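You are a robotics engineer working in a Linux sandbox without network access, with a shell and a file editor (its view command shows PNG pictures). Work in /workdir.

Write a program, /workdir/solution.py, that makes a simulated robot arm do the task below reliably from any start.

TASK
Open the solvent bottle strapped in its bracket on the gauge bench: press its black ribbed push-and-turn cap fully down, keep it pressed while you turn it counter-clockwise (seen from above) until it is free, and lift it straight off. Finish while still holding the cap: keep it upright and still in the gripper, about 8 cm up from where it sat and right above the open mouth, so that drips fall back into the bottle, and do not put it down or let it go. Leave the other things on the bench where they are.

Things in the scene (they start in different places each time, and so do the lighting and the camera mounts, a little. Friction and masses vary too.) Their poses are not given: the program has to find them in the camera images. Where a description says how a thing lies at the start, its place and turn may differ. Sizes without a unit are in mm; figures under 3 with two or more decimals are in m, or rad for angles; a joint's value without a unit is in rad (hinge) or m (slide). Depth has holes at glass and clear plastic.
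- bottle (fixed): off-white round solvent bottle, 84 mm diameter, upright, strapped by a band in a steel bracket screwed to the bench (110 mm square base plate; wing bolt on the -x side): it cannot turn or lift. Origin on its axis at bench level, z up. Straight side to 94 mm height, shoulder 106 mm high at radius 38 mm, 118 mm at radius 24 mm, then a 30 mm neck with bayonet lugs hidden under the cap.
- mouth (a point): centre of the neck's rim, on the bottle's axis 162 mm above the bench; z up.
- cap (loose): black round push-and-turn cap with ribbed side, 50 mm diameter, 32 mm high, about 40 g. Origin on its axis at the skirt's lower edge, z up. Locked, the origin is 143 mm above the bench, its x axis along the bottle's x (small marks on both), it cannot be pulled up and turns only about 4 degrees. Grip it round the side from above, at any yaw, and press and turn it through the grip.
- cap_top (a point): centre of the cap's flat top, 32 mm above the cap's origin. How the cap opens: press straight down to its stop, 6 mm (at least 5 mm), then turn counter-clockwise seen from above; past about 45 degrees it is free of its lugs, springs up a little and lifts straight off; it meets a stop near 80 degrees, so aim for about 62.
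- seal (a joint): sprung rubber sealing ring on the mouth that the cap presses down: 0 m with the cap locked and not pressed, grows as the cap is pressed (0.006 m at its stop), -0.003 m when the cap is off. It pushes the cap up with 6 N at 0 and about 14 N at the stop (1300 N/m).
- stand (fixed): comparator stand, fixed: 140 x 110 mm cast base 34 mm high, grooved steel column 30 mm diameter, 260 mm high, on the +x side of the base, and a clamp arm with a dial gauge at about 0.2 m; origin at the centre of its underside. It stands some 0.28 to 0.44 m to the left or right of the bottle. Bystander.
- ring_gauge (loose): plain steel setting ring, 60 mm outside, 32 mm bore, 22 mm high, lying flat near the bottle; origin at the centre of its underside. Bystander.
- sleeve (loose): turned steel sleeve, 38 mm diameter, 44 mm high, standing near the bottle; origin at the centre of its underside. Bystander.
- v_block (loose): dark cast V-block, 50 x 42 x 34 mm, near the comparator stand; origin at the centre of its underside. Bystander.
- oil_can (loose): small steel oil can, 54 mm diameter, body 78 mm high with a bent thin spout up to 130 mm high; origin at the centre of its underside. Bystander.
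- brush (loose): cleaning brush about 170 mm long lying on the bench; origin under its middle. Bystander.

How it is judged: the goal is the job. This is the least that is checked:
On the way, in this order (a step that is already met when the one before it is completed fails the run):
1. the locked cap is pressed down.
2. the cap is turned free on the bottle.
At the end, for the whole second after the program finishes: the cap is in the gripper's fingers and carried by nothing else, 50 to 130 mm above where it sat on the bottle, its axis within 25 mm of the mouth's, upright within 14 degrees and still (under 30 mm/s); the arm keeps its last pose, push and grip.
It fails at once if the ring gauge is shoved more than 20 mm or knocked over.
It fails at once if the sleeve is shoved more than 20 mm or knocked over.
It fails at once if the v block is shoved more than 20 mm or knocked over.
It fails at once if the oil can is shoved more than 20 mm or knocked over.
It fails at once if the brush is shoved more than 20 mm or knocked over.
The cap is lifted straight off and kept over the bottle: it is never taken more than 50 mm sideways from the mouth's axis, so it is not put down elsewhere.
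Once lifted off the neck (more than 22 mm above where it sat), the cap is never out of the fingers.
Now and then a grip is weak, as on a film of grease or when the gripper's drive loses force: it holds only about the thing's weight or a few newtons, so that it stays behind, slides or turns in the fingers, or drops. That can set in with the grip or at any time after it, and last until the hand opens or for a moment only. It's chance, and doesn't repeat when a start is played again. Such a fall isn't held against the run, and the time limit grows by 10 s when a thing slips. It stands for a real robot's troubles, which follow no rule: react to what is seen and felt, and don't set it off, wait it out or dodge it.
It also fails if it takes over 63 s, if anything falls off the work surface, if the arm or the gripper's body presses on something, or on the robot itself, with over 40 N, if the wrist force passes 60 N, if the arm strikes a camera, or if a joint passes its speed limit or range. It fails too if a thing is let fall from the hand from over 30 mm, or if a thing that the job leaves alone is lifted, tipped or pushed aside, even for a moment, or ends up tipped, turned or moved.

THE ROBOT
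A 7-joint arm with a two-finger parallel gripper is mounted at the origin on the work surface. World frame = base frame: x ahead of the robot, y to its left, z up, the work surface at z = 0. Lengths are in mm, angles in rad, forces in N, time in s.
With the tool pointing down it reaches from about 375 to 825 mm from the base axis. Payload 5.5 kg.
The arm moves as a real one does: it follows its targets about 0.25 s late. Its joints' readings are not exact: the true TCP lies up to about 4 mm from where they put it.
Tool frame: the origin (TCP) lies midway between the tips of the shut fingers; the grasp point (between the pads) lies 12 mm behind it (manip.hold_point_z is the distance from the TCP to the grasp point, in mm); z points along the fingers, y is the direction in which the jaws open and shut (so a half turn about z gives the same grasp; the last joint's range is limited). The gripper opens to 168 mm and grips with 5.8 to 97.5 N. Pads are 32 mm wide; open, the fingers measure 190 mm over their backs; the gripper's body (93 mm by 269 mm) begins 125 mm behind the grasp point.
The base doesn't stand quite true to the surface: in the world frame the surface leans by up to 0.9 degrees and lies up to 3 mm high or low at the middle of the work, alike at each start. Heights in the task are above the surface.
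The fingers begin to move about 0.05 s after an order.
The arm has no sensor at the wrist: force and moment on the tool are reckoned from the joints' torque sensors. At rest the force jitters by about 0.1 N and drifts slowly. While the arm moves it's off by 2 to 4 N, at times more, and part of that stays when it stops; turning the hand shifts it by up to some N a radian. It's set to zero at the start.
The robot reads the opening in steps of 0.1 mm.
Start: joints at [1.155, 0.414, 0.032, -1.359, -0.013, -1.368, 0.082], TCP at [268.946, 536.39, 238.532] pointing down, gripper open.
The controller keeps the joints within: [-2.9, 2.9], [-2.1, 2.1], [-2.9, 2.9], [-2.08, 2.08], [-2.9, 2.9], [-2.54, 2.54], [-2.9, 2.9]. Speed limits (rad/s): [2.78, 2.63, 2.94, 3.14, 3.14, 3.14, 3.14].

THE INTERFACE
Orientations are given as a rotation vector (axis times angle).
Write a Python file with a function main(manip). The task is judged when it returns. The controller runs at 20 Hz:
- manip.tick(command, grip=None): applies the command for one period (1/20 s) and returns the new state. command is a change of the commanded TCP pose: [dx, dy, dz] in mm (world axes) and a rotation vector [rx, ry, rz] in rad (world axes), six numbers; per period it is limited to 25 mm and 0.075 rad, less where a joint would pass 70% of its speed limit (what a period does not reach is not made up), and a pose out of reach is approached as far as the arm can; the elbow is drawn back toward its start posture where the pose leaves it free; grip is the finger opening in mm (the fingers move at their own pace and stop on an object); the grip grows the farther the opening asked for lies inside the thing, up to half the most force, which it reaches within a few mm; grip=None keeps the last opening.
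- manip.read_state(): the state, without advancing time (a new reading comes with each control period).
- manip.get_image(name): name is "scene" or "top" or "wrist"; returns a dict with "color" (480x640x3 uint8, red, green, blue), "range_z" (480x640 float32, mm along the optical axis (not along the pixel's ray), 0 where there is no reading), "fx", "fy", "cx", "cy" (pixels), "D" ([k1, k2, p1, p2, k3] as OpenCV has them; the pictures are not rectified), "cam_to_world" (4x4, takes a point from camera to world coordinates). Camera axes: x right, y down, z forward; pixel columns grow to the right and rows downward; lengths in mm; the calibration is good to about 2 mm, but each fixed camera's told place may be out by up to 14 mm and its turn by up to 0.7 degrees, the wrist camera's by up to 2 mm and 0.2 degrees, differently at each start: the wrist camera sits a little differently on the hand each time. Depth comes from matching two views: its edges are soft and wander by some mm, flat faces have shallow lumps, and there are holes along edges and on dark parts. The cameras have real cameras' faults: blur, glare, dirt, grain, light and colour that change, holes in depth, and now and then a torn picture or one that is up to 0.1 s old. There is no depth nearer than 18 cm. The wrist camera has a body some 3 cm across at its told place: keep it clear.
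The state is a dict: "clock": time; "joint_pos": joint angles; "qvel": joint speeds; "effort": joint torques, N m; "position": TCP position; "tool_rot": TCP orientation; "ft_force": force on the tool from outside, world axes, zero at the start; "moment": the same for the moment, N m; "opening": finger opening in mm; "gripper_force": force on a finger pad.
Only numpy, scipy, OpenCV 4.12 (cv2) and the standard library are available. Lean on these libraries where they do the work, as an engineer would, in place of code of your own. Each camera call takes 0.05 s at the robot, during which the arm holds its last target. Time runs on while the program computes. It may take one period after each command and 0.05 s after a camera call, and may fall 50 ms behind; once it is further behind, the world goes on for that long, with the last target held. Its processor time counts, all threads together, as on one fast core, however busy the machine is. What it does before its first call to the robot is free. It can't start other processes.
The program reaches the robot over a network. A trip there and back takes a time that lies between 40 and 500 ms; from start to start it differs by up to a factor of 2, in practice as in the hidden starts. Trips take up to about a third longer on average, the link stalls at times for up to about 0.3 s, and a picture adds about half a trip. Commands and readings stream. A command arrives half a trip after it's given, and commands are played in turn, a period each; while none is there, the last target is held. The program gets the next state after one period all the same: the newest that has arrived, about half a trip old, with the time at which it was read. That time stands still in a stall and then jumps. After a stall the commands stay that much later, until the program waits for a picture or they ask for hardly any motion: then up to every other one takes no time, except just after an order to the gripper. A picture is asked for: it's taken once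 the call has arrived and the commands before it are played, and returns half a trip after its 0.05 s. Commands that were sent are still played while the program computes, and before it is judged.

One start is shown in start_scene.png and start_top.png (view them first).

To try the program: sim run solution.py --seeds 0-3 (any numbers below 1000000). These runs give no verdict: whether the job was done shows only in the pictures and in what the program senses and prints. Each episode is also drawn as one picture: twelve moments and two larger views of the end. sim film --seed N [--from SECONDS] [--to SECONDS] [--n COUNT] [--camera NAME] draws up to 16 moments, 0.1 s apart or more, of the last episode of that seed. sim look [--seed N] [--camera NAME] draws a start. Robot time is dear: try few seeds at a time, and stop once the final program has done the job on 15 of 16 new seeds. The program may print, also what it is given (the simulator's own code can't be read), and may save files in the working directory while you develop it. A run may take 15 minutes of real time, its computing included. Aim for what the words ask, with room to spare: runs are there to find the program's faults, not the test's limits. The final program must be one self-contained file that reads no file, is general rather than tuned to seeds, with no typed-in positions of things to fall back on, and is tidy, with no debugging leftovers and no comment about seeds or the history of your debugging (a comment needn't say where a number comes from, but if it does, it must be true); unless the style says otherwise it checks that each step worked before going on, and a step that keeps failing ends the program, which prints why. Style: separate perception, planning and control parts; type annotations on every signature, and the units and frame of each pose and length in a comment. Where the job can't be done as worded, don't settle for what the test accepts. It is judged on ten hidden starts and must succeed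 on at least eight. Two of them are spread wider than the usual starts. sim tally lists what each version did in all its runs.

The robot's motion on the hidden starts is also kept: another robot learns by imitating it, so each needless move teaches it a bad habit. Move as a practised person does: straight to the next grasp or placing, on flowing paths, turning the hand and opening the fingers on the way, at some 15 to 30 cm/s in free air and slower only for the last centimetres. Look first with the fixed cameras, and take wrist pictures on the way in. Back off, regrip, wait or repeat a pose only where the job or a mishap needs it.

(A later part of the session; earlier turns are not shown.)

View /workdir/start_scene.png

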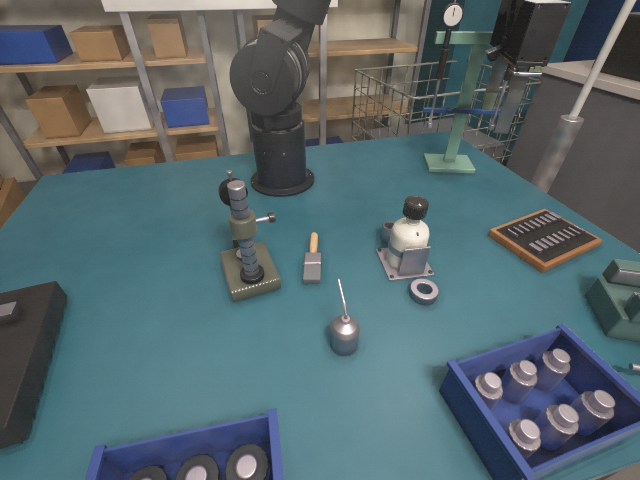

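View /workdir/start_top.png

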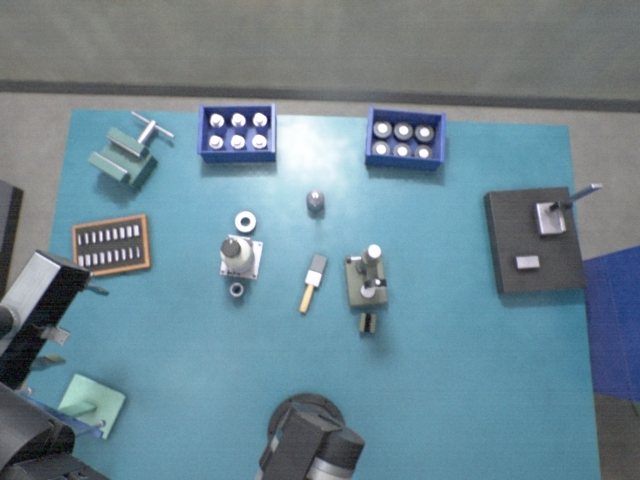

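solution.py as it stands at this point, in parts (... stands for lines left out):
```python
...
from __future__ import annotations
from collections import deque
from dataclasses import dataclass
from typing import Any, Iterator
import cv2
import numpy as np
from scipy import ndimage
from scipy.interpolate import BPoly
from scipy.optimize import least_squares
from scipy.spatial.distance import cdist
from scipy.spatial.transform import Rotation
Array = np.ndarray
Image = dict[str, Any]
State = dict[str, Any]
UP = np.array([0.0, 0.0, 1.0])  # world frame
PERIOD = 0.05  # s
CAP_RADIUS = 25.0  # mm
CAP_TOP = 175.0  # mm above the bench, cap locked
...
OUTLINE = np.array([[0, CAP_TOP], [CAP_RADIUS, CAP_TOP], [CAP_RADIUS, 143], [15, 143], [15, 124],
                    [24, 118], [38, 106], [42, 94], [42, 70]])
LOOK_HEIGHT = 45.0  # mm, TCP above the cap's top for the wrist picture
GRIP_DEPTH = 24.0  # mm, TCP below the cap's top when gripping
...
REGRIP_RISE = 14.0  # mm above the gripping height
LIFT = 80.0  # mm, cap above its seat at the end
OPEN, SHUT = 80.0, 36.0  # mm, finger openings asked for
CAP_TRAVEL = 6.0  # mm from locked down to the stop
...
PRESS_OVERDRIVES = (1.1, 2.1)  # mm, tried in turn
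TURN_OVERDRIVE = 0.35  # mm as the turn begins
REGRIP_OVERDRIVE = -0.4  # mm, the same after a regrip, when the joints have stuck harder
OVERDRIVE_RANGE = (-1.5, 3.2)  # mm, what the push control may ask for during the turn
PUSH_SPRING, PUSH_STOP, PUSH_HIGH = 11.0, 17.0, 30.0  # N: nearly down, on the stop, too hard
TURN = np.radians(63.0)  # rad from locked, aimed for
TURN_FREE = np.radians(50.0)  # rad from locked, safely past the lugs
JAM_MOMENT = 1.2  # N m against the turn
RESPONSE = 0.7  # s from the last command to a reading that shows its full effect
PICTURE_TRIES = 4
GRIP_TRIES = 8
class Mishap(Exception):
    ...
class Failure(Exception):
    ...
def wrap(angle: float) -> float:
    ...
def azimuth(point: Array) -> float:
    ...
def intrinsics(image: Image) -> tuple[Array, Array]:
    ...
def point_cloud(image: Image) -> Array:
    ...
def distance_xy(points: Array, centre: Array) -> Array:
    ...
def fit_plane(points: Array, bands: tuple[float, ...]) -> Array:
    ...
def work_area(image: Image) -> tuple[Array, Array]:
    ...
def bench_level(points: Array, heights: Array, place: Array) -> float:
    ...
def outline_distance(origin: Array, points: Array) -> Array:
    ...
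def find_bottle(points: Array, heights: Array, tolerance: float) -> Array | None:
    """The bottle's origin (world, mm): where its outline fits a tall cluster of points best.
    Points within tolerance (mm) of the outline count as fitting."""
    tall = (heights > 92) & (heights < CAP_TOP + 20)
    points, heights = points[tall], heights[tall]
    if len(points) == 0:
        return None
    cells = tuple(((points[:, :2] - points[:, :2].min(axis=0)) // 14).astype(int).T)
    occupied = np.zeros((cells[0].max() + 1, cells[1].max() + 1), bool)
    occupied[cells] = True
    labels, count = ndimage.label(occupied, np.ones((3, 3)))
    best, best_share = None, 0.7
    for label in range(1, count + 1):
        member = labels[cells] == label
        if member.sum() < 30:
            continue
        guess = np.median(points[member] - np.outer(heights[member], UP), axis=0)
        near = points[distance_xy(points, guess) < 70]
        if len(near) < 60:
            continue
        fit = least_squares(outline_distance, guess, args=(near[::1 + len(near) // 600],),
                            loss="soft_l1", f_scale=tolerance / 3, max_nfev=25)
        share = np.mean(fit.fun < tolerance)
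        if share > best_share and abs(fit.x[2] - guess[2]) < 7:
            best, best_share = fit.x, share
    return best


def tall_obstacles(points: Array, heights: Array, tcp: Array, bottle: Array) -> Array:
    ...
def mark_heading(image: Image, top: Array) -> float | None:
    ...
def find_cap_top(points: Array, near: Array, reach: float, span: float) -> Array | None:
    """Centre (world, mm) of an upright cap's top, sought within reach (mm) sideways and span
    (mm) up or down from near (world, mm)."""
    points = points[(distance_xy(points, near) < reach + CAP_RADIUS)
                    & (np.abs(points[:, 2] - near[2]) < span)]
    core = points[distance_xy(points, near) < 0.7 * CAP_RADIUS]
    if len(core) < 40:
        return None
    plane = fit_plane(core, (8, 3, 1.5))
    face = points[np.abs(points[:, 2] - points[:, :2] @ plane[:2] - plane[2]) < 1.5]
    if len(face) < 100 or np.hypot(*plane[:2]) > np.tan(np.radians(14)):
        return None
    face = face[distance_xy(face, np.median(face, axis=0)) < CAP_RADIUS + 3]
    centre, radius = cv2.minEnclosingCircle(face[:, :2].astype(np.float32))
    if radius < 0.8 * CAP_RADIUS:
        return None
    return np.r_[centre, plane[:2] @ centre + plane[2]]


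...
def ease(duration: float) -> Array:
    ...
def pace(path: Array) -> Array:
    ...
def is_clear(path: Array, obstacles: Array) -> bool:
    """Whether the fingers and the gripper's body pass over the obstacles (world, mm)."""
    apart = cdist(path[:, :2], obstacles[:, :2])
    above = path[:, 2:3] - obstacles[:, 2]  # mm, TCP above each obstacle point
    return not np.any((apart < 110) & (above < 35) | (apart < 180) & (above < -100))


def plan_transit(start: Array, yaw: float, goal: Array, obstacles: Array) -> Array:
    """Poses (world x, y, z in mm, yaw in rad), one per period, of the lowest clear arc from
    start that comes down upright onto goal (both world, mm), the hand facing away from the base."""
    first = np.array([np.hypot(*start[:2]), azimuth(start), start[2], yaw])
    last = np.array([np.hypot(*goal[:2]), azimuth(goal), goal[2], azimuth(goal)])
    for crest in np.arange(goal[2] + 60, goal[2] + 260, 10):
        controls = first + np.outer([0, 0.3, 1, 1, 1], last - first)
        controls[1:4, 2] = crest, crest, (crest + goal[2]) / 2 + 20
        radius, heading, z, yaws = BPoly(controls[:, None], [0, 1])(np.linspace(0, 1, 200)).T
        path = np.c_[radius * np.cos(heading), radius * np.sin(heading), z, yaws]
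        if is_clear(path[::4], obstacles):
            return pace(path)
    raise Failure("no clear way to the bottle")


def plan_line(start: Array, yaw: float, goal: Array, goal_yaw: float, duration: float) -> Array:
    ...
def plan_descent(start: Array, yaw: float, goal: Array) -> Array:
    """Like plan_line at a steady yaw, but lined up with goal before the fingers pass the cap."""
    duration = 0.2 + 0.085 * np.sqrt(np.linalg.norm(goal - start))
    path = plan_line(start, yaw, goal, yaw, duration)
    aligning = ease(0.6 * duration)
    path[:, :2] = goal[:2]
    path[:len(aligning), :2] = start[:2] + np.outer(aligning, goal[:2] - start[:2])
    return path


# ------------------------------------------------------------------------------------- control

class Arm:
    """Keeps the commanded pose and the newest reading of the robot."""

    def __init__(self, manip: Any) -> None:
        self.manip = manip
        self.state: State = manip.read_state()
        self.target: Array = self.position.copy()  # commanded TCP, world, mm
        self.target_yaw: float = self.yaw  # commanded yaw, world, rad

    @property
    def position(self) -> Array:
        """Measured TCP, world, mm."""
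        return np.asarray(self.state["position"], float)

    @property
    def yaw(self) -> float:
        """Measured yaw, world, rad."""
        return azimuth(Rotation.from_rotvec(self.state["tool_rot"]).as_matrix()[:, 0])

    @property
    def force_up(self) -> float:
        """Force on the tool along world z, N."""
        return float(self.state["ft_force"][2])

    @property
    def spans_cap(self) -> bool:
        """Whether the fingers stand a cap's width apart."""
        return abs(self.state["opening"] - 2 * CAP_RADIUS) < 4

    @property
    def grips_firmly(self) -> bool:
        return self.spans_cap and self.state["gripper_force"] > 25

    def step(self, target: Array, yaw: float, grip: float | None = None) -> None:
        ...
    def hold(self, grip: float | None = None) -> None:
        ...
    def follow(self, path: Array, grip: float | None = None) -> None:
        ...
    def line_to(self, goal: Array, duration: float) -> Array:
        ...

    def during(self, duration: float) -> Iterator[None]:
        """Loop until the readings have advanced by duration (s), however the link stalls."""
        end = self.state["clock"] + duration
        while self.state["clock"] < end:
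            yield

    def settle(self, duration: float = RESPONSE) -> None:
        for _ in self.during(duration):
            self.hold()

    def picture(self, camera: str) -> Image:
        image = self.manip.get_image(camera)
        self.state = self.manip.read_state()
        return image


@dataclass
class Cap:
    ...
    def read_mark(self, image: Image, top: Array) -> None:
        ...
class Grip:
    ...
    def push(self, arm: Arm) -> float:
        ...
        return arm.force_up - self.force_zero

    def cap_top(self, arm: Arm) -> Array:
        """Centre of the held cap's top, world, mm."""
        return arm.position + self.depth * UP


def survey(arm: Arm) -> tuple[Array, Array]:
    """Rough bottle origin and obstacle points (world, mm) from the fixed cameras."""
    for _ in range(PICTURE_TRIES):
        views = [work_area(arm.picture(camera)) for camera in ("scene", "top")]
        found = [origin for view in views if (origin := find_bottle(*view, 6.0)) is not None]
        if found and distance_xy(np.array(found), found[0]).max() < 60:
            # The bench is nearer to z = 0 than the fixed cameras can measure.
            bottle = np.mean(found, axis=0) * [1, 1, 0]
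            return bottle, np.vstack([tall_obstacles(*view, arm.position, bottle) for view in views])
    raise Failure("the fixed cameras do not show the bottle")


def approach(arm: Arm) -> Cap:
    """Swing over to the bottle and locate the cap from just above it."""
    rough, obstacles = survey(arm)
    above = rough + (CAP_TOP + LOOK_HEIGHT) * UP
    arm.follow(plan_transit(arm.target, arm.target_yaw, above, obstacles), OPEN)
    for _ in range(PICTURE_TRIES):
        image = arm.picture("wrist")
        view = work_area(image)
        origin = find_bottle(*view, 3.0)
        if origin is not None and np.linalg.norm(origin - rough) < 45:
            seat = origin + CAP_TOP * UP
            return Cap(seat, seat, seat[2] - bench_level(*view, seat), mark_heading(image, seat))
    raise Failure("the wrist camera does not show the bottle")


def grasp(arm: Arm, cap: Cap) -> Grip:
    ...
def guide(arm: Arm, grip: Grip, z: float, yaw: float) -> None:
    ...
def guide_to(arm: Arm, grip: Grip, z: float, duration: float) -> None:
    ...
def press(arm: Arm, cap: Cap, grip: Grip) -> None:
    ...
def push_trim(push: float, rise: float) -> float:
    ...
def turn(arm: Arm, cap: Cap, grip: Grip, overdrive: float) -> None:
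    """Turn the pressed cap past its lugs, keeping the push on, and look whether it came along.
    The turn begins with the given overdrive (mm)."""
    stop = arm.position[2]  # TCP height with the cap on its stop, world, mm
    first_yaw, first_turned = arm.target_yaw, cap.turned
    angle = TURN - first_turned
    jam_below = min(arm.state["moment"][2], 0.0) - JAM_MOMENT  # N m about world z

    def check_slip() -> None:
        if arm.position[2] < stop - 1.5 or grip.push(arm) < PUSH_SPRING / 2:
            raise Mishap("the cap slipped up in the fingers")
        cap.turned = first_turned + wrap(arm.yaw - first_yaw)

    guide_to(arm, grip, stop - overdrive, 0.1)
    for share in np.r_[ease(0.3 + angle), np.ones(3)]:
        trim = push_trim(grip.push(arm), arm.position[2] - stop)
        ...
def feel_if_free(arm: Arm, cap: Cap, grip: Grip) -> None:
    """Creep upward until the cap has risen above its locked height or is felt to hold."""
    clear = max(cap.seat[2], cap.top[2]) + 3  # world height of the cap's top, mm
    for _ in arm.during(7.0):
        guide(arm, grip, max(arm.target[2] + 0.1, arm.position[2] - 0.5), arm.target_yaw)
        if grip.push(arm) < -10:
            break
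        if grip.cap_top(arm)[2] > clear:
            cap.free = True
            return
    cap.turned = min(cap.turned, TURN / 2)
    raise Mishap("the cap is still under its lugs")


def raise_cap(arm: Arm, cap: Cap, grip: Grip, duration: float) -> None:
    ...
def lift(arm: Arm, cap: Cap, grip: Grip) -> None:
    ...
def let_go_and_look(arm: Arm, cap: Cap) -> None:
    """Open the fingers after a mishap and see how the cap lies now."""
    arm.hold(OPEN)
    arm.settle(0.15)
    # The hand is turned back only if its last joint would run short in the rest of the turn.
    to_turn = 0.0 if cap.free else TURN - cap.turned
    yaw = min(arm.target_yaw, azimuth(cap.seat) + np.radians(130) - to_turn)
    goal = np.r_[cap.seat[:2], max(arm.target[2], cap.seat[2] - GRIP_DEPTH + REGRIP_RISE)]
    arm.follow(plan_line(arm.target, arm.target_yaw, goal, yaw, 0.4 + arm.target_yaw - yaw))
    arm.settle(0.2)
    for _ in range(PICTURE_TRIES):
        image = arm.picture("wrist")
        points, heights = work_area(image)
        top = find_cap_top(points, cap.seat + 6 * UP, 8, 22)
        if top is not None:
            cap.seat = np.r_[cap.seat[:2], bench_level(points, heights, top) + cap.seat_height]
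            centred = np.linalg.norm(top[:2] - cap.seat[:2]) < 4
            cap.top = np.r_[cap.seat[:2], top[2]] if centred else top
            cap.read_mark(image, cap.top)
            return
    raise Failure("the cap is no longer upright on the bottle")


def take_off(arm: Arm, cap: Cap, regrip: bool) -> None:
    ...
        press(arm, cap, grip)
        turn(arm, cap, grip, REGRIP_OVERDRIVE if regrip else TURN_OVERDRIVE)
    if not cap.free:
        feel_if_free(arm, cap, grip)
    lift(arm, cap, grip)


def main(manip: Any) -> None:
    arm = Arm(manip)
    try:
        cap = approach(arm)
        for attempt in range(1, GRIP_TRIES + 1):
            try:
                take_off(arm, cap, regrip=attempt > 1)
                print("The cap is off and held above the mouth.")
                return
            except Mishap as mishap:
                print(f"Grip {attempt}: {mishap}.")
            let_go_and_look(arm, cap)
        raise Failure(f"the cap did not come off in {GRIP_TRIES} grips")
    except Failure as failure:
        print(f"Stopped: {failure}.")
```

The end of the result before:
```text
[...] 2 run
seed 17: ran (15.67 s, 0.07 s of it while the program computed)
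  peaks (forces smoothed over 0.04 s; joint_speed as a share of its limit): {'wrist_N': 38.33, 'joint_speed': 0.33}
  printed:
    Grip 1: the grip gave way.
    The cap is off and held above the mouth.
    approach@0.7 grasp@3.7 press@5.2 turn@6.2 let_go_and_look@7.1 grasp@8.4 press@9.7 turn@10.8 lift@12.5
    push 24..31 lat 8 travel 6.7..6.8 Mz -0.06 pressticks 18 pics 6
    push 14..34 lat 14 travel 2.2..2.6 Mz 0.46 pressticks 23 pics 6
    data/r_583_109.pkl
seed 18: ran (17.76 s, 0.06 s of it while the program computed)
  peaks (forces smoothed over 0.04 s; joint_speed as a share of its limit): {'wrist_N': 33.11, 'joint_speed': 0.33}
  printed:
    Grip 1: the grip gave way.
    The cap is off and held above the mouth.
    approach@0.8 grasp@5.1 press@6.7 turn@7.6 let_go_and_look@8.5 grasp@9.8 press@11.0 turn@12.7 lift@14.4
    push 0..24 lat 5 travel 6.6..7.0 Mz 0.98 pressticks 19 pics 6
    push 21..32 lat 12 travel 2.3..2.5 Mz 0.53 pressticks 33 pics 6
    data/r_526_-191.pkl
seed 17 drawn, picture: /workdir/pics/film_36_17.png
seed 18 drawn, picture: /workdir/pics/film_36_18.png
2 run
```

```bash
cd /workdir; python3 mk.py; cat >> dev.py <<'E'
mark_heading=lambda i,t: None
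E
sim run dev.py --seeds 20-20; cat >> dev.py <<'E'
_turn=turn; _n=[0]
def turn(a,c,g,o):
    _n[0]+=1
    if _n[0]>1: _turn(a,c,g,o)
E
sim run dev.py --seeds 21-21
```

```text
seed 20: ran (19.33 s, 0.06 s of it while the program computed)
  peaks (forces smoothed over 0.04 s; joint_speed as a share of its limit): {'wrist_N': 25.36, 'joint_speed': 0.33}
  printed:
    The cap is off and held above the mouth.
    approach@0.7 grasp@5.5 press@7.2 turn@8.0 feel_if_free@10.5 lift@16.1
    push 19..26 lat 11 travel 6.4..6.5 Mz -0.23 pressticks 18 pics 6
    data/r_606_-295.pkl
seed 20 drawn, picture: /workdir/pics/film_37_20.png
1 run
seed 21: ran (26.87 s, 0.05 s of it while the program computed)
  peaks (forces smoothed over 0.04 s; joint_speed as a share of its limit): {'wrist_N': 39.76, 'joint_speed': 0.34}
  printed:
    Grip 1: the cap is still under its lugs.
    The cap is off and held above the mouth.
    approach@0.8 grasp@3.8 press@5.4 feel_if_free@6.5 let_go_and_look@12.0 grasp@13.2 press@14.4 turn@16.3 feel_if_free@18.8 lift@23.5
    push 20..37 lat 16 travel 6.3..6.6 Mz 0.29 pressticks 37 pics 7
    data/r_510_114.pkl
seed 21 drawn, picture: /workdir/pics/film_38_21.png
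1 run
```

```bash
cd /workdir; python3 - <<'E'
s=open('solution.py').read()
def rep(a,b):
    global s
    assert s.count(a)==1,a
    s=s.replace(a,b)
rep("arm.during(7.0)","arm.during(9.0)")
rep("def plan_transit(start: Array, yaw: float, goal: Array, obstacles: Array) -> Array:","def plan_transit(start: Array, yaw: float, goal: Array, obstacles: Array) -> Array | None:")
rep('''    raise Failure("no clear way to the bottle")''','''    return None''')
a=s.index('def survey'); b=s.index('    for _ in range(PICTURE_TRIES):\n        image = arm.picture("wrist")\n        view')
s=s[:a]+'''def survey(arm: Arm) -> tuple[Array, Array]:
    """From the fixed cameras: the bottle's rough origin (world, mm) and the poses that lead to
    just above its cap (see plan_transit)."""
    for _ in range(PICTURE_TRIES):
        views = [work_area(arm.picture(camera)) for camera in ("scene", "top")]
        found = [origin for view in views if (origin := find_bottle(*view, 6.0)) is not None]
        if not found or distance_xy(np.array(found), found[0]).max() > 60:
            continue
        # The bench is nearer to z = 0 than the fixed cameras can measure.
        bottle = np.mean(found, axis=0) * [1, 1, 0]
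        obstacles = np.vstack([tall_obstacles(*view, arm.position, bottle) for view in views])
        above = bottle + (CAP_TOP + LOOK_HEIGHT) * UP
        path = plan_transit(arm.target, arm.target_yaw, above, obstacles)
        if path is not None:
            return bottle, path
    raise Failure("the fixed cameras do not show the bottle and a clear way to it")


def approach(arm: Arm) -> Cap:
    """Swing over to the bottle and locate the cap on the way down."""
    rough, path = survey(arm)
    arm.follow(path, OPEN)
'''+s[b:]
rep('''            except Mishap as mishap:
                print(f"Grip {attempt}: {mishap}.")
            let_go_and_look(arm, cap)
''','''            except Mishap as mishap:
                print(f"Grip {attempt}: {mishap}.")
                let_go_and_look(arm, cap)
''')
rep('''    def grips_firmly(self) -> bool:
''','''    def grips_firmly(self) -> bool:
        """Whether the fingers span the cap and the drive squeezes it properly."""
''')
rep('''    def settle(self, duration: float = RESPONSE) -> None:
''','''    def settle(self, duration: float) -> None:
        """Keep the pose for duration (s)."""
''')
rep('''    def picture(self, camera: str) -> Image:
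''','''    def picture(self, camera: str) -> Image:
        """Take a picture and catch up with the readings."""
''')
rep('''    def check_slip() -> None:
''','''    def check_slip() -> None:
        """Raise if the push has gone; otherwise the cap has turned with the hand."""
''')
rep('''    goal = np.r_[cap.seat[:2], max(arm.target[2], cap.seat[2] - GRIP_DEPTH + REGRIP_RISE)]
''','''    z = max(arm.target[2], cap.seat[2] - GRIP_DEPTH + REGRIP_RISE)  # world, mm
    goal = np.r_[cap.seat[:2], z]
''')
rep('''def main(manip: Any) -> None:
''','''def main(manip: Any) -> None:
    """Do the job, regripping after mishaps, and print how it ended."""
''')
open('solution.py','w').write(s)
E
sed -n '20,60p;265,600p' solution.py; awk 'length>101' solution.py
```

```bash
cd /workdir; sim run solution.py --seeds 100-107
```

```text

Array = np.ndarray
Image = dict[str, Any]
State = dict[str, Any]

UP = np.array([0.0, 0.0, 1.0])  # world frame
PERIOD = 0.05  # s

CAP_RADIUS = 25.0  # mm
CAP_TOP = 175.0  # mm above the bench, cap locked
# Outline of the closed bottle: (radius from its axis, height above the bench), mm.
OUTLINE = np.array([[0, CAP_TOP], [CAP_RADIUS, CAP_TOP], [CAP_RADIUS, 143], [15, 143], [15, 124],
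                    [24, 118], [38, 106], [42, 94], [42, 70]])

LOOK_HEIGHT = 45.0  # mm, TCP above the cap's top for the wrist picture
GRIP_DEPTH = 24.0  # mm, TCP below the cap's top when gripping
# After moving up, the arm keeps pulling upward under load, so a new grip comes from above too.
REGRIP_RISE = 14.0  # mm above the gripping height
LIFT = 80.0  # mm, cap above its seat at the end
OPEN, SHUT = 80.0, 36.0  # mm, finger openings asked for

CAP_TRAVEL = 6.0  # mm from locked down to the stop
# Joint friction can hold the arm short of its target and let go once the hand turns, so the push
# is bounded through the overdrive: how far the commanded TCP lies below the cap's stop.
PRESS_OVERDRIVES = (1.1, 2.1)  # mm, tried in turn
TURN_OVERDRIVE = 0.35  # mm as the turn begins
REGRIP_OVERDRIVE = -0.4  # mm, the same after a regrip, when the joints have stuck harder
OVERDRIVE_RANGE = (-1.5, 3.2)  # mm, what the push control may ask for during the turn
PUSH_SPRING, PUSH_STOP, PUSH_HIGH = 11.0, 17.0, 30.0  # N: nearly down, on the stop, too hard
TURN = np.radians(63.0)  # rad from locked, aimed for
TURN_FREE = np.radians(50.0)  # rad from locked, safely past the lugs
JAM_MOMENT = 1.2  # N m against the turn
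RESPONSE = 0.7  # s from the last command to a reading that shows its full effect
PICTURE_TRIES = 4
GRIP_TRIES = 8


class Mishap(Exception):
    """A step went wrong in a way that a fresh grip may cure."""




# ------------------------------------------------------------------------------------- control

class Arm:
    """Keeps the commanded pose and the newest reading of the robot."""

    def __init__(self, manip: Any) -> None:
        self.manip = manip
        self.state: State = manip.read_state()
        self.target: Array = self.position.copy()  # commanded TCP, world, mm
        self.target_yaw: float = self.yaw  # commanded yaw, world, rad

    @property
    def position(self) -> Array:
        """Measured TCP, world, mm."""
        return np.asarray(self.state["position"], float)

    @property
    def yaw(self) -> float:
        """Measured yaw, world, rad."""
        return azimuth(Rotation.from_rotvec(self.state["tool_rot"]).as_matrix()[:, 0])

    @property
    def force_up(self) -> float:
        """Force on the tool along world z, N."""
        return float(self.state["ft_force"][2])

    @property
    def spans_cap(self) -> bool:
        """Whether the fingers stand a cap's width apart."""
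        return abs(self.state["opening"] - 2 * CAP_RADIUS) < 4

    @property
    def grips_firmly(self) -> bool:
        """Whether the fingers span the cap and the drive squeezes it properly."""
        return self.spans_cap and self.state["gripper_force"] > 25

    def step(self, target: Array, yaw: float, grip: float | None = None) -> None:
        """Command a TCP position (world, mm), yaw (rad) and opening (mm) for one period."""
        self.state = self.manip.tick(np.r_[target - self.target, 0, 0, yaw - self.target_yaw], grip)
        self.target, self.target_yaw = np.array(target), yaw

    def hold(self, grip: float | None = None) -> None:
        """Keep the pose for one period, asking for an opening (mm) if one is given."""
        self.step(self.target, self.target_yaw, grip)

    def follow(self, path: Array, grip: float | None = None) -> None:
        """Play poses (world x, y, z in mm, yaw in rad) with an opening (mm)."""
        for pose in path:
            self.step(pose[:3], pose[3], grip)

    def line_to(self, goal: Array, duration: float) -> Array:
        """Poses from the commanded one straight to goal (world, mm) at the present yaw."""
        return plan_line(self.target, self.target_yaw, goal, self.target_yaw, duration)

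    def during(self, duration: float) -> Iterator[None]:
        """Loop until the readings have advanced by duration (s), however the link stalls."""
        end = self.state["clock"] + duration
        while self.state["clock"] < end:
            yield

    def settle(self, duration: float) -> None:
        """Keep the pose for duration (s)."""
        for _ in self.during(duration):
            self.hold()

    def picture(self, camera: str) -> Image:
        """Take a picture and catch up with the readings."""
        image = self.manip.get_image(camera)
        self.state = self.manip.read_state()
        return image


@dataclass
class Cap:
    """What is known about the cap."""
    seat: Array  # centre of its top when locked, world, mm
    top: Array  # centre of its top where it last rested, world, mm
    seat_height: float  # mm, seat above the bench as the wrist camera measures it
    locked_mark: float | None  # world heading of its mark when locked, rad
    turned: float = 0.0  # rad counter-clockwise from locked
    free: bool = False  # known to be clear of its lugs

    def read_mark(self, image: Image, top: Array) -> None:
        """Update the turn from a picture in which the cap's top is at top (world, mm)."""
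        mark = mark_heading(image, top)
        if self.free or mark is None or self.locked_mark is None:
            return
        turned = wrap(mark - self.locked_mark)
        if np.radians(-10) < turned < np.radians(90):
            self.turned, self.free = turned, turned > TURN_FREE


@dataclass
class Grip:
    """How the cap sits in the fingers."""
    position: Array  # TCP when the fingers closed, world, mm
    depth: float  # mm, TCP below the cap's top
    force_zero: float  # N, Arm.force_up just before contact

    def push(self, arm: Arm) -> float:
        """Downward force on the cap, N."""
        return arm.force_up - self.force_zero

    def cap_top(self, arm: Arm) -> Array:
        """Centre of the held cap's top, world, mm."""
        return arm.position + self.depth * UP


def survey(arm: Arm) -> tuple[Array, Array]:
    """From the fixed cameras: the bottle's rough origin (world, mm) and the poses that lead to
    just above its cap (see plan_transit)."""
    for _ in range(PICTURE_TRIES):
        views = [work_area(arm.picture(camera)) for camera in ("scene", "top")]
        found = [origin for view in views if (origin := find_bottle(*view, 6.0)) is not None]
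        if not found or distance_xy(np.array(found), found[0]).max() > 60:
            continue
        # The bench is nearer to z = 0 than the fixed cameras can measure.
        bottle = np.mean(found, axis=0) * [1, 1, 0]
        obstacles = np.vstack([tall_obstacles(*view, arm.position, bottle) for view in views])
        above = bottle + (CAP_TOP + LOOK_HEIGHT) * UP
        path = plan_transit(arm.target, arm.target_yaw, above, obstacles)
        if path is not None:
            return bottle, path
    raise Failure("the fixed cameras do not show the bottle and a clear way to it")


def approach(arm: Arm) -> Cap:
    """Swing over to the bottle and locate the cap on the way down."""
    rough, path = survey(arm)
    arm.follow(path, OPEN)
    for _ in range(PICTURE_TRIES):
        image = arm.picture("wrist")
        view = work_area(image)
        origin = find_bottle(*view, 3.0)
        if origin is not None and np.linalg.norm(origin - rough) < 45:
            seat = origin + CAP_TOP * UP
            return Cap(seat, seat, seat[2] - bench_level(*view, seat), mark_heading(image, seat))
    raise Failure("the wrist camera does not show the bottle")


def grasp(arm: Arm, cap: Cap) -> Grip:
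    """Bring the open fingers round the cap and close them."""
    arm.follow(plan_descent(arm.target, arm.target_yaw, cap.top - GRIP_DEPTH * UP), OPEN)
    arm.settle(0.2)
    forces = deque([arm.force_up], maxlen=4)
    for _ in arm.during(1.5):
        position = arm.position
        arm.hold(SHUT)
        if arm.state["opening"] > 2 * CAP_RADIUS + 10:
            forces.append(arm.force_up)
        if arm.grips_firmly:
            return Grip(position, cap.top[2] - position[2], float(np.median(forces)))
    raise Mishap("no firm grip on the cap")


def guide(arm: Arm, grip: Grip, z: float, yaw: float) -> None:
    """Command a TCP height (world, mm) and yaw (rad), giving way sideways to the fixed bottle."""
    held = np.clip(arm.position[:2], grip.position[:2] - 5, grip.position[:2] + 5)
    arm.step(np.r_[arm.target[:2] + 0.15 * (held - arm.target[:2]), z], yaw)
    if not arm.grips_firmly:
        raise Mishap("the grip gave way")


def guide_to(arm: Arm, grip: Grip, z: float, duration: float) -> None:
    """Move the gripped cap along its axis to a commanded TCP height (world, mm)."""
    for pose in arm.line_to(np.r_[arm.target[:2], z], duration):
        guide(arm, grip, pose[2], arm.target_yaw)


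def press(arm: Arm, cap: Cap, grip: Grip) -> None:
    """Push the cap down until its stop is felt."""
    stop = cap.seat[2] - CAP_TRAVEL - grip.depth  # TCP height with the cap on its stop, world, mm
    for overdrive, duration in zip(PRESS_OVERDRIVES, (0.5, 0.15)):
        guide_to(arm, grip, stop - overdrive, duration)
        for _ in arm.during(RESPONSE):
            guide(arm, grip, stop - overdrive, arm.target_yaw)
            if arm.position[2] < stop + 0.5 and grip.push(arm) > PUSH_STOP:
                return
            if arm.position[2] < stop - 1 and grip.push(arm) < PUSH_SPRING:
                raise Mishap("the fingers slid down the cap")
    stalled_on_stop = abs(arm.position[2] - stop) < 0.6 and grip.push(arm) > PUSH_SPRING
    if not stalled_on_stop:
        raise Mishap("the cap's stop was not felt")


def push_trim(push: float, rise: float) -> float:
    """Change of the commanded height (mm per period) that keeps the cap on its stop, given the
    push on it (N) and how far it has risen off the stop (mm)."""
    if push > PUSH_HIGH:
        return min(0.02 + 0.005 * (push - PUSH_HIGH), 0.1)
    if push > PUSH_STOP:
        return 0.0
    return -0.2 if rise > 0.25 else -0.04


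def turn(arm: Arm, cap: Cap, grip: Grip, overdrive: float) -> None:
    """Turn the pressed cap past its lugs, keeping the push on, and look whether it came along.
    The turn begins with the given overdrive (mm)."""
    stop = arm.position[2]  # TCP height with the cap on its stop, world, mm
    first_yaw, first_turned = arm.target_yaw, cap.turned
    angle = TURN - first_turned
    jam_below = min(arm.state["moment"][2], 0.0) - JAM_MOMENT  # N m about world z

    def check_slip() -> None:
        """Raise if the push has gone; otherwise the cap has turned with the hand."""
        if arm.position[2] < stop - 1.5 or grip.push(arm) < PUSH_SPRING / 2:
            raise Mishap("the cap slipped up in the fingers")
        cap.turned = first_turned + wrap(arm.yaw - first_yaw)

    guide_to(arm, grip, stop - overdrive, 0.1)
    for share in np.r_[ease(0.3 + angle), np.ones(3)]:
        trim = push_trim(grip.push(arm), arm.position[2] - stop)
        overdrive = np.clip(overdrive - trim, *OVERDRIVE_RANGE)
        guide(arm, grip, stop - overdrive, first_yaw + share * angle)
        check_slip()
        if arm.state["moment"][2] < jam_below:
            break
    for _ in range(2):
        image = arm.picture("wrist")
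        check_slip()
        cap.read_mark(image, np.r_[cap.seat[:2], grip.cap_top(arm)[2]])
        if cap.free:
            return


def feel_if_free(arm: Arm, cap: Cap, grip: Grip) -> None:
    """Creep upward until the cap has risen above its locked height or is felt to hold."""
    clear = max(cap.seat[2], cap.top[2]) + 3  # world height of the cap's top, mm
    for _ in arm.during(9.0):
        guide(arm, grip, max(arm.target[2] + 0.1, arm.position[2] - 0.5), arm.target_yaw)
        if grip.push(arm) < -10:
            break
        if grip.cap_top(arm)[2] > clear:
            cap.free = True
            return
    cap.turned = min(cap.turned, TURN / 2)
    raise Mishap("the cap is still under its lugs")


def raise_cap(arm: Arm, cap: Cap, grip: Grip, duration: float) -> None:
    """Move the held cap straight up to its final height."""
    for pose in arm.line_to(np.r_[arm.target[:2], cap.seat[2] + LIFT - grip.depth], duration):
        arm.step(pose[:3], pose[3])
        on_neck = pose[2] + grip.depth < cap.seat[2] + 15
        if not arm.spans_cap or (on_neck and not arm.grips_firmly):
            raise Mishap("the grip gave way in the lift")
    arm.settle(0.3)


def lift(arm: Arm, cap: Cap, grip: Grip) -> None:
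    """Lift the cap off and see that it stays put in the fingers."""
    raise_cap(arm, cap, grip, 1.2)
    tolerance = 2.5  # mm by which the cap may differ from its known place in the fingers
    for _ in range(3 * PICTURE_TRIES):
        points = point_cloud(arm.picture("wrist"))
        if not arm.spans_cap:
            raise Mishap("the cap left the fingers")
        top = find_cap_top(points, arm.position + GRIP_DEPTH * UP, 0, GRIP_DEPTH)
        if top is None:
            continue
        shift = top[2] - grip.cap_top(arm)[2]
        if abs(shift) < tolerance:
            return
        grip.depth, tolerance = grip.depth + shift, 0.7
        if abs(top[2] - cap.seat[2] - LIFT) > 10:
            raise_cap(arm, cap, grip, 0.5)
    raise Failure("the cap is not seen upright and steady in the fingers")


def let_go_and_look(arm: Arm, cap: Cap) -> None:
    """Open the fingers after a mishap and see how the cap lies now."""
    arm.hold(OPEN)
    arm.settle(0.15)
    # The hand is turned back only if its last joint would run short in the rest of the turn.
    to_turn = 0.0 if cap.free else TURN - cap.turned
    yaw = min(arm.target_yaw, azimuth(cap.seat) + np.radians(130) - to_turn)
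    z = max(arm.target[2], cap.seat[2] - GRIP_DEPTH + REGRIP_RISE)  # world, mm
    goal = np.r_[cap.seat[:2], z]
    arm.follow(plan_line(arm.target, arm.target_yaw, goal, yaw, 0.4 + arm.target_yaw - yaw))
    arm.settle(0.2)
    for _ in range(PICTURE_TRIES):
        image = arm.picture("wrist")
        points, heights = work_area(image)
        top = find_cap_top(points, cap.seat + 6 * UP, 8, 22)
        if top is not None:
            cap.seat = np.r_[cap.seat[:2], bench_level(points, heights, top) + cap.seat_height]
            centred = np.linalg.norm(top[:2] - cap.seat[:2]) < 4
            cap.top = np.r_[cap.seat[:2], top[2]] if centred else top
            cap.read_mark(image, cap.top)
            return
    raise Failure("the cap is no longer upright on the bottle")


def take_off(arm: Arm, cap: Cap, regrip: bool) -> None:
    """One try at the rest of the job, from open fingers above or round the cap."""
    grip = grasp(arm, cap)
    if not cap.free and cap.turned < TURN_FREE:
        press(arm, cap, grip)
        turn(arm, cap, grip, REGRIP_OVERDRIVE if regrip else TURN_OVERDRIVE)
    if not cap.free:
        feel_if_free(arm, cap, grip)
    lift(arm, cap, grip)


def main(manip: Any) -> None:
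    """Do the job, regripping after mishaps, and print how it ended."""
    arm = Arm(manip)
    try:
        cap = approach(arm)
        for attempt in range(1, GRIP_TRIES + 1):
            try:
                take_off(arm, cap, regrip=attempt > 1)
                print("The cap is off and held above the mouth.")
                return
            except Mishap as mishap:
                print(f"Grip {attempt}: {mishap}.")
                let_go_and_look(arm, cap)
        raise Failure(f"the cap did not come off in {GRIP_TRIES} grips")
    except Failure as failure:
        print(f"Stopped: {failure}.")
```

```text
seed 100: ran (11.51 s)
  peaks (forces smoothed over 0.04 s; joint_speed as a share of its limit): {'wrist_N': 40.21, 'joint_speed': 0.34}
  printed:
    The cap is off and held above the mouth.
seed 101: ran (12.96 s, 0.06 s of it while the program computed)
  peaks (forces smoothed over 0.04 s; joint_speed as a share of its limit): {'wrist_N': 21.85, 'joint_speed': 0.34}
  printed:
    The cap is off and held above the mouth.
seed 102: ran (11.6 s, 0.05 s of it while the program computed)
  peaks (forces smoothed over 0.04 s; joint_speed as a share of its limit): {'wrist_N': 40.02, 'joint_speed': 0.33}
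  printed:
    The cap is off and held above the mouth.
seed 103: ran (19.67 s, 0.07 s of it while the program computed)
  peaks (forces smoothed over 0.04 s; joint_speed as a share of its limit): {'wrist_N': 41.83, 'joint_speed': 0.34}
  printed:
    Grip 1: the grip gave way.
    Grip 2: the cap slipped up in the fingers.
    The cap is off and held above the mouth.
seed 104: ran (12.13 s, 0.07 s of it while the program computed)
  peaks (forces smoothed over 0.04 s; joint_speed as a share of its limit): {'wrist_N': 33.72, 'joint_speed': 0.33}
  printed:
    The cap is off and held above the mouth.
seed 105: ran (11.04 s, 0.05 s of it while the program computed)
  peaks (forces smoothed over 0.04 s; joint_speed as a share of its limit): {'wrist_N': 37.22, 'joint_speed': 0.33}
  printed:
    The cap is off and held above the mouth.
seed 106: ran (19.68 s, 0.06 s of it while the program computed)
  peaks (forces smoothed over 0.04 s; joint_speed as a share of its limit): {'wrist_N': 39.45, 'joint_speed': 0.33}
  printed:
    Grip 1: the grip gave way.
    Grip 2: the grip gave way.
    The cap is off and held above the mouth.
seed 107: ran (11.49 s)
  peaks (forces smoothed over 0.04 s; joint_speed as a share of its limit): {'wrist_N': 40.04, 'joint_speed': 0.34}
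  printed:
    The cap is off and held above the mouth.
seed 100 drawn, picture: /workdir/pics/film_46_100.png
seed 101 drawn, picture: /workdir/pics/film_46_101.png
seed 102 drawn, picture: /workdir/pics/film_46_102.png
seed 103 drawn, picture: /workdir/pics/film_46_103.png
seed 104 drawn, picture: /workdir/pics/film_46_104.png
seed 105 drawn, picture: /workdir/pics/film_46_105.png
seed 106 drawn, picture: /workdir/pics/film_46_106.png
seed 107 drawn, picture: /workdir/pics/film_46_107.png
8 run
```

```bash
cd /workdir; sim run solution.py --seeds 108-115 | grep -v drawn; python3 - <<'E'
import cv2,glob,numpy as np
T=[]
for s in range(100,116):
    im=cv2.imread(sorted(glob.glob(f'pics/film_*_{s}.png'))[-1])
    a=cv2.resize(im[450:675,900:1200],(400,300),interpolation=cv2.INTER_CUBIC); b=cv2.resize(im[775:1025,190:390],(240,300))
    t=np.hstack([a,b]); cv2.putText(t,str(s),(5,290),0,1,(0,255,255),2); T.append(t)
for k,n in((0,'a'),(8,'b')): cv2.imwrite(n+'.png',np.vstack([np.hstack(T[k+i:k+i+2]) for i in range(0,8,2)]))
E
```

View /workdir/a.png

View /workdir/b.png

```text
seed 108: ran (11.64 s, 0.05 s of it while the program computed)
  peaks (forces smoothed over 0.04 s; joint_speed as a share of its limit): {'wrist_N': 37.41, 'joint_speed': 0.34}
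  printed:
    The cap is off and held above the mouth.
seed 109: ran (14.21 s, 0.06 s of it while the program computed)
  peaks (forces smoothed over 0.04 s; joint_speed as a share of its limit): {'wrist_N': 27.1, 'joint_speed': 0.33}
  printed:
    The cap is off and held above the mouth.
seed 110: ran (12.37 s, 0.07 s of it while the program computed)
  peaks (forces smoothed over 0.04 s; joint_speed as a share of its limit): {'wrist_N': 27.55, 'joint_speed': 0.34}
  printed:
    The cap is off and held above the mouth.
seed 111: ran (12.1 s, 0.05 s of it while the program computed)
  peaks (forces smoothed over 0.04 s; joint_speed as a share of its limit): {'wrist_N': 49.76, 'joint_speed': 0.35}
  printed:
    The cap is off and held above the mouth.
seed 112: ran (12.21 s, 0.05 s of it while the program computed)
  peaks (forces smoothed over 0.04 s; joint_speed as a share of its limit): {'wrist_N': 47.55, 'joint_speed': 0.34}
  printed:
    The cap is off and held above the mouth.
seed 113: ran (12.27 s, 0.05 s of it while the program computed)
  peaks (forces smoothed over 0.04 s; joint_speed as a share of its limit): {'wrist_N': 48.58, 'joint_speed': 0.33}
  printed:
    The cap is off and held above the mouth.
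seed 114: ran (12.89 s, 0.05 s of it while the program computed)
  peaks (forces smoothed over 0.04 s; joint_speed as a share of its limit): {'wrist_N': 32.6, 'joint_speed': 0.34}
  printed:
    The cap is off and held above the mouth.
seed 115: ran (12.73 s, 0.05 s of it while the program computed)
  peaks (forces smoothed over 0.04 s; joint_speed as a share of its limit): {'wrist_N': 28.96, 'joint_speed': 0.34}
  printed:
    The cap is off and held above the mouth.
8 run
```

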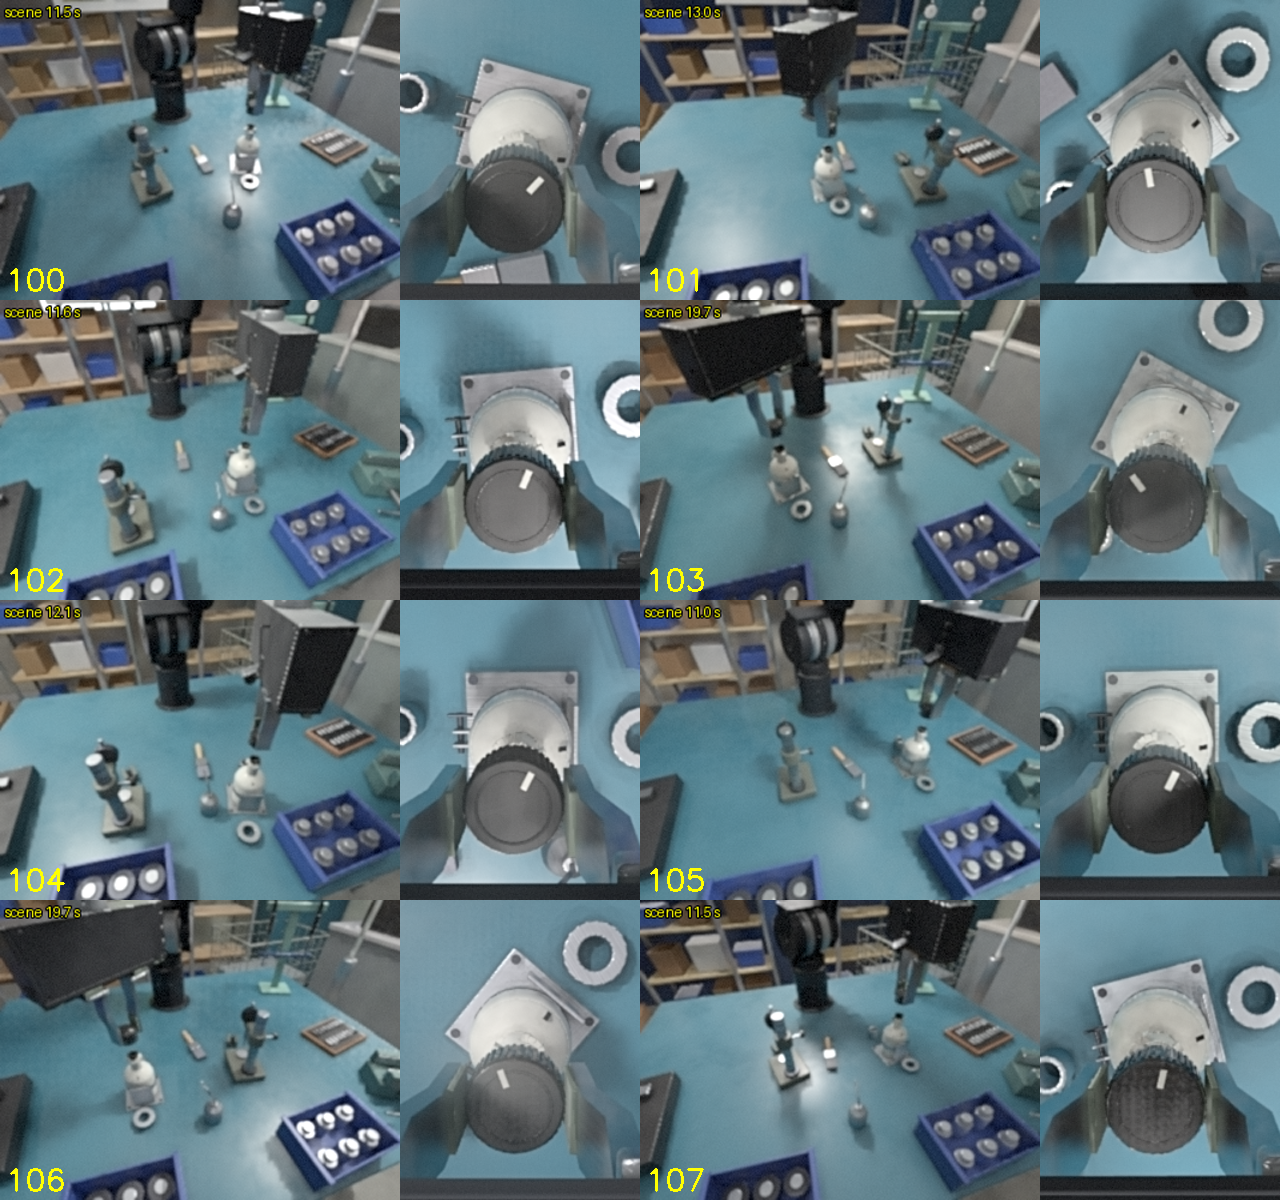

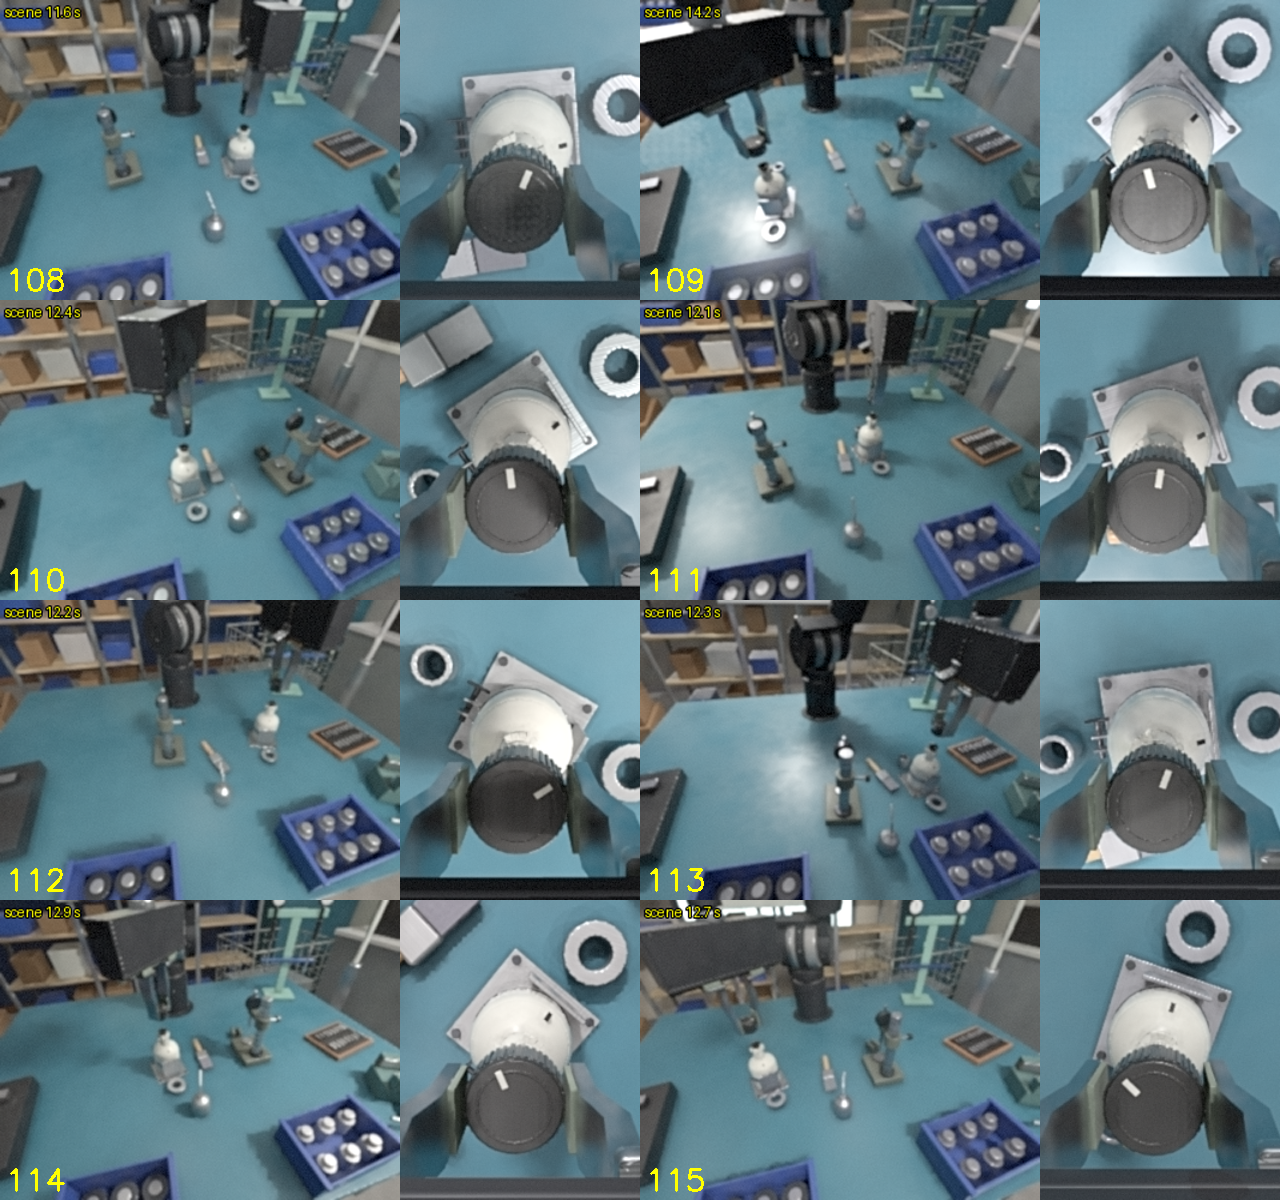

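```bash
cd /workdir; sim tally; rm -rf data __pycache__ a.png b.png c.png m.png o.txt dev.py exp1.py j.py k.py mk.py perc.py pl.py pr.py probe.py q.py t.py v.py; ls
```

```text
versions 1-3: 14 runs
version 4, dev.py: 6 runs, on seeds 4-9; peak wrist force 43 N, highest fall 0 mm, largest shift of a thing to be left alone 0 mm
version 5, dev.py: 2 runs, on seeds 10-11; peak wrist force 39 N, highest fall 0 mm, largest shift of a thing to be left alone 0 mm
version 6, dev.py: 2 runs, on seeds 12-13; peak wrist force 29 N, highest fall 5 mm, largest shift of a thing to be left alone 0 mm
version 7, dev.py: 3 runs, on seeds 14-16; peak wrist force 37 N, highest fall 57 mm, largest shift of a thing to be left alone 0 mm
version 8, dev.py: 2 runs, on seeds 13-14; peak wrist force 54 N, highest fall 0 mm, largest shift of a thing to be left alone 0 mm
version 9, dev.py: 2 runs, on seeds 17-18; peak wrist force 52 N, highest fall 0 mm, largest shift of a thing to be left alone 0 mm
version 10, dev.py: 1 runs, on seeds 19; peak wrist force 34 N, highest fall 3 mm, largest shift of a thing to be left alone 0 mm
version 11, dev.py: 2 runs, on seeds 13-14; peak wrist force 44 N, highest fall 0 mm, largest shift of a thing to be left alone 0 mm
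version 12, dev.py: 2 runs, on seeds 17-18; peak wrist force 38 N, highest fall 0 mm, largest shift of a thing to be left alone 0 mm
version 13, dev.py: 1 runs, on seeds 20; peak wrist force 25 N, highest fall 0 mm, largest shift of a thing to be left alone 0 mm
version 14, dev.py: 1 runs, on seeds 21; peak wrist force 40 N, highest fall 0 mm, largest shift of a thing to be left alone 0 mm
version 15, solution.py as it stands: 16 runs, on seeds 100-115; peak wrist force 50 N, highest fall 1 mm, largest shift of a thing to be left alone 0 mm
pics
solution.py
start_scene.png
start_top.png
```

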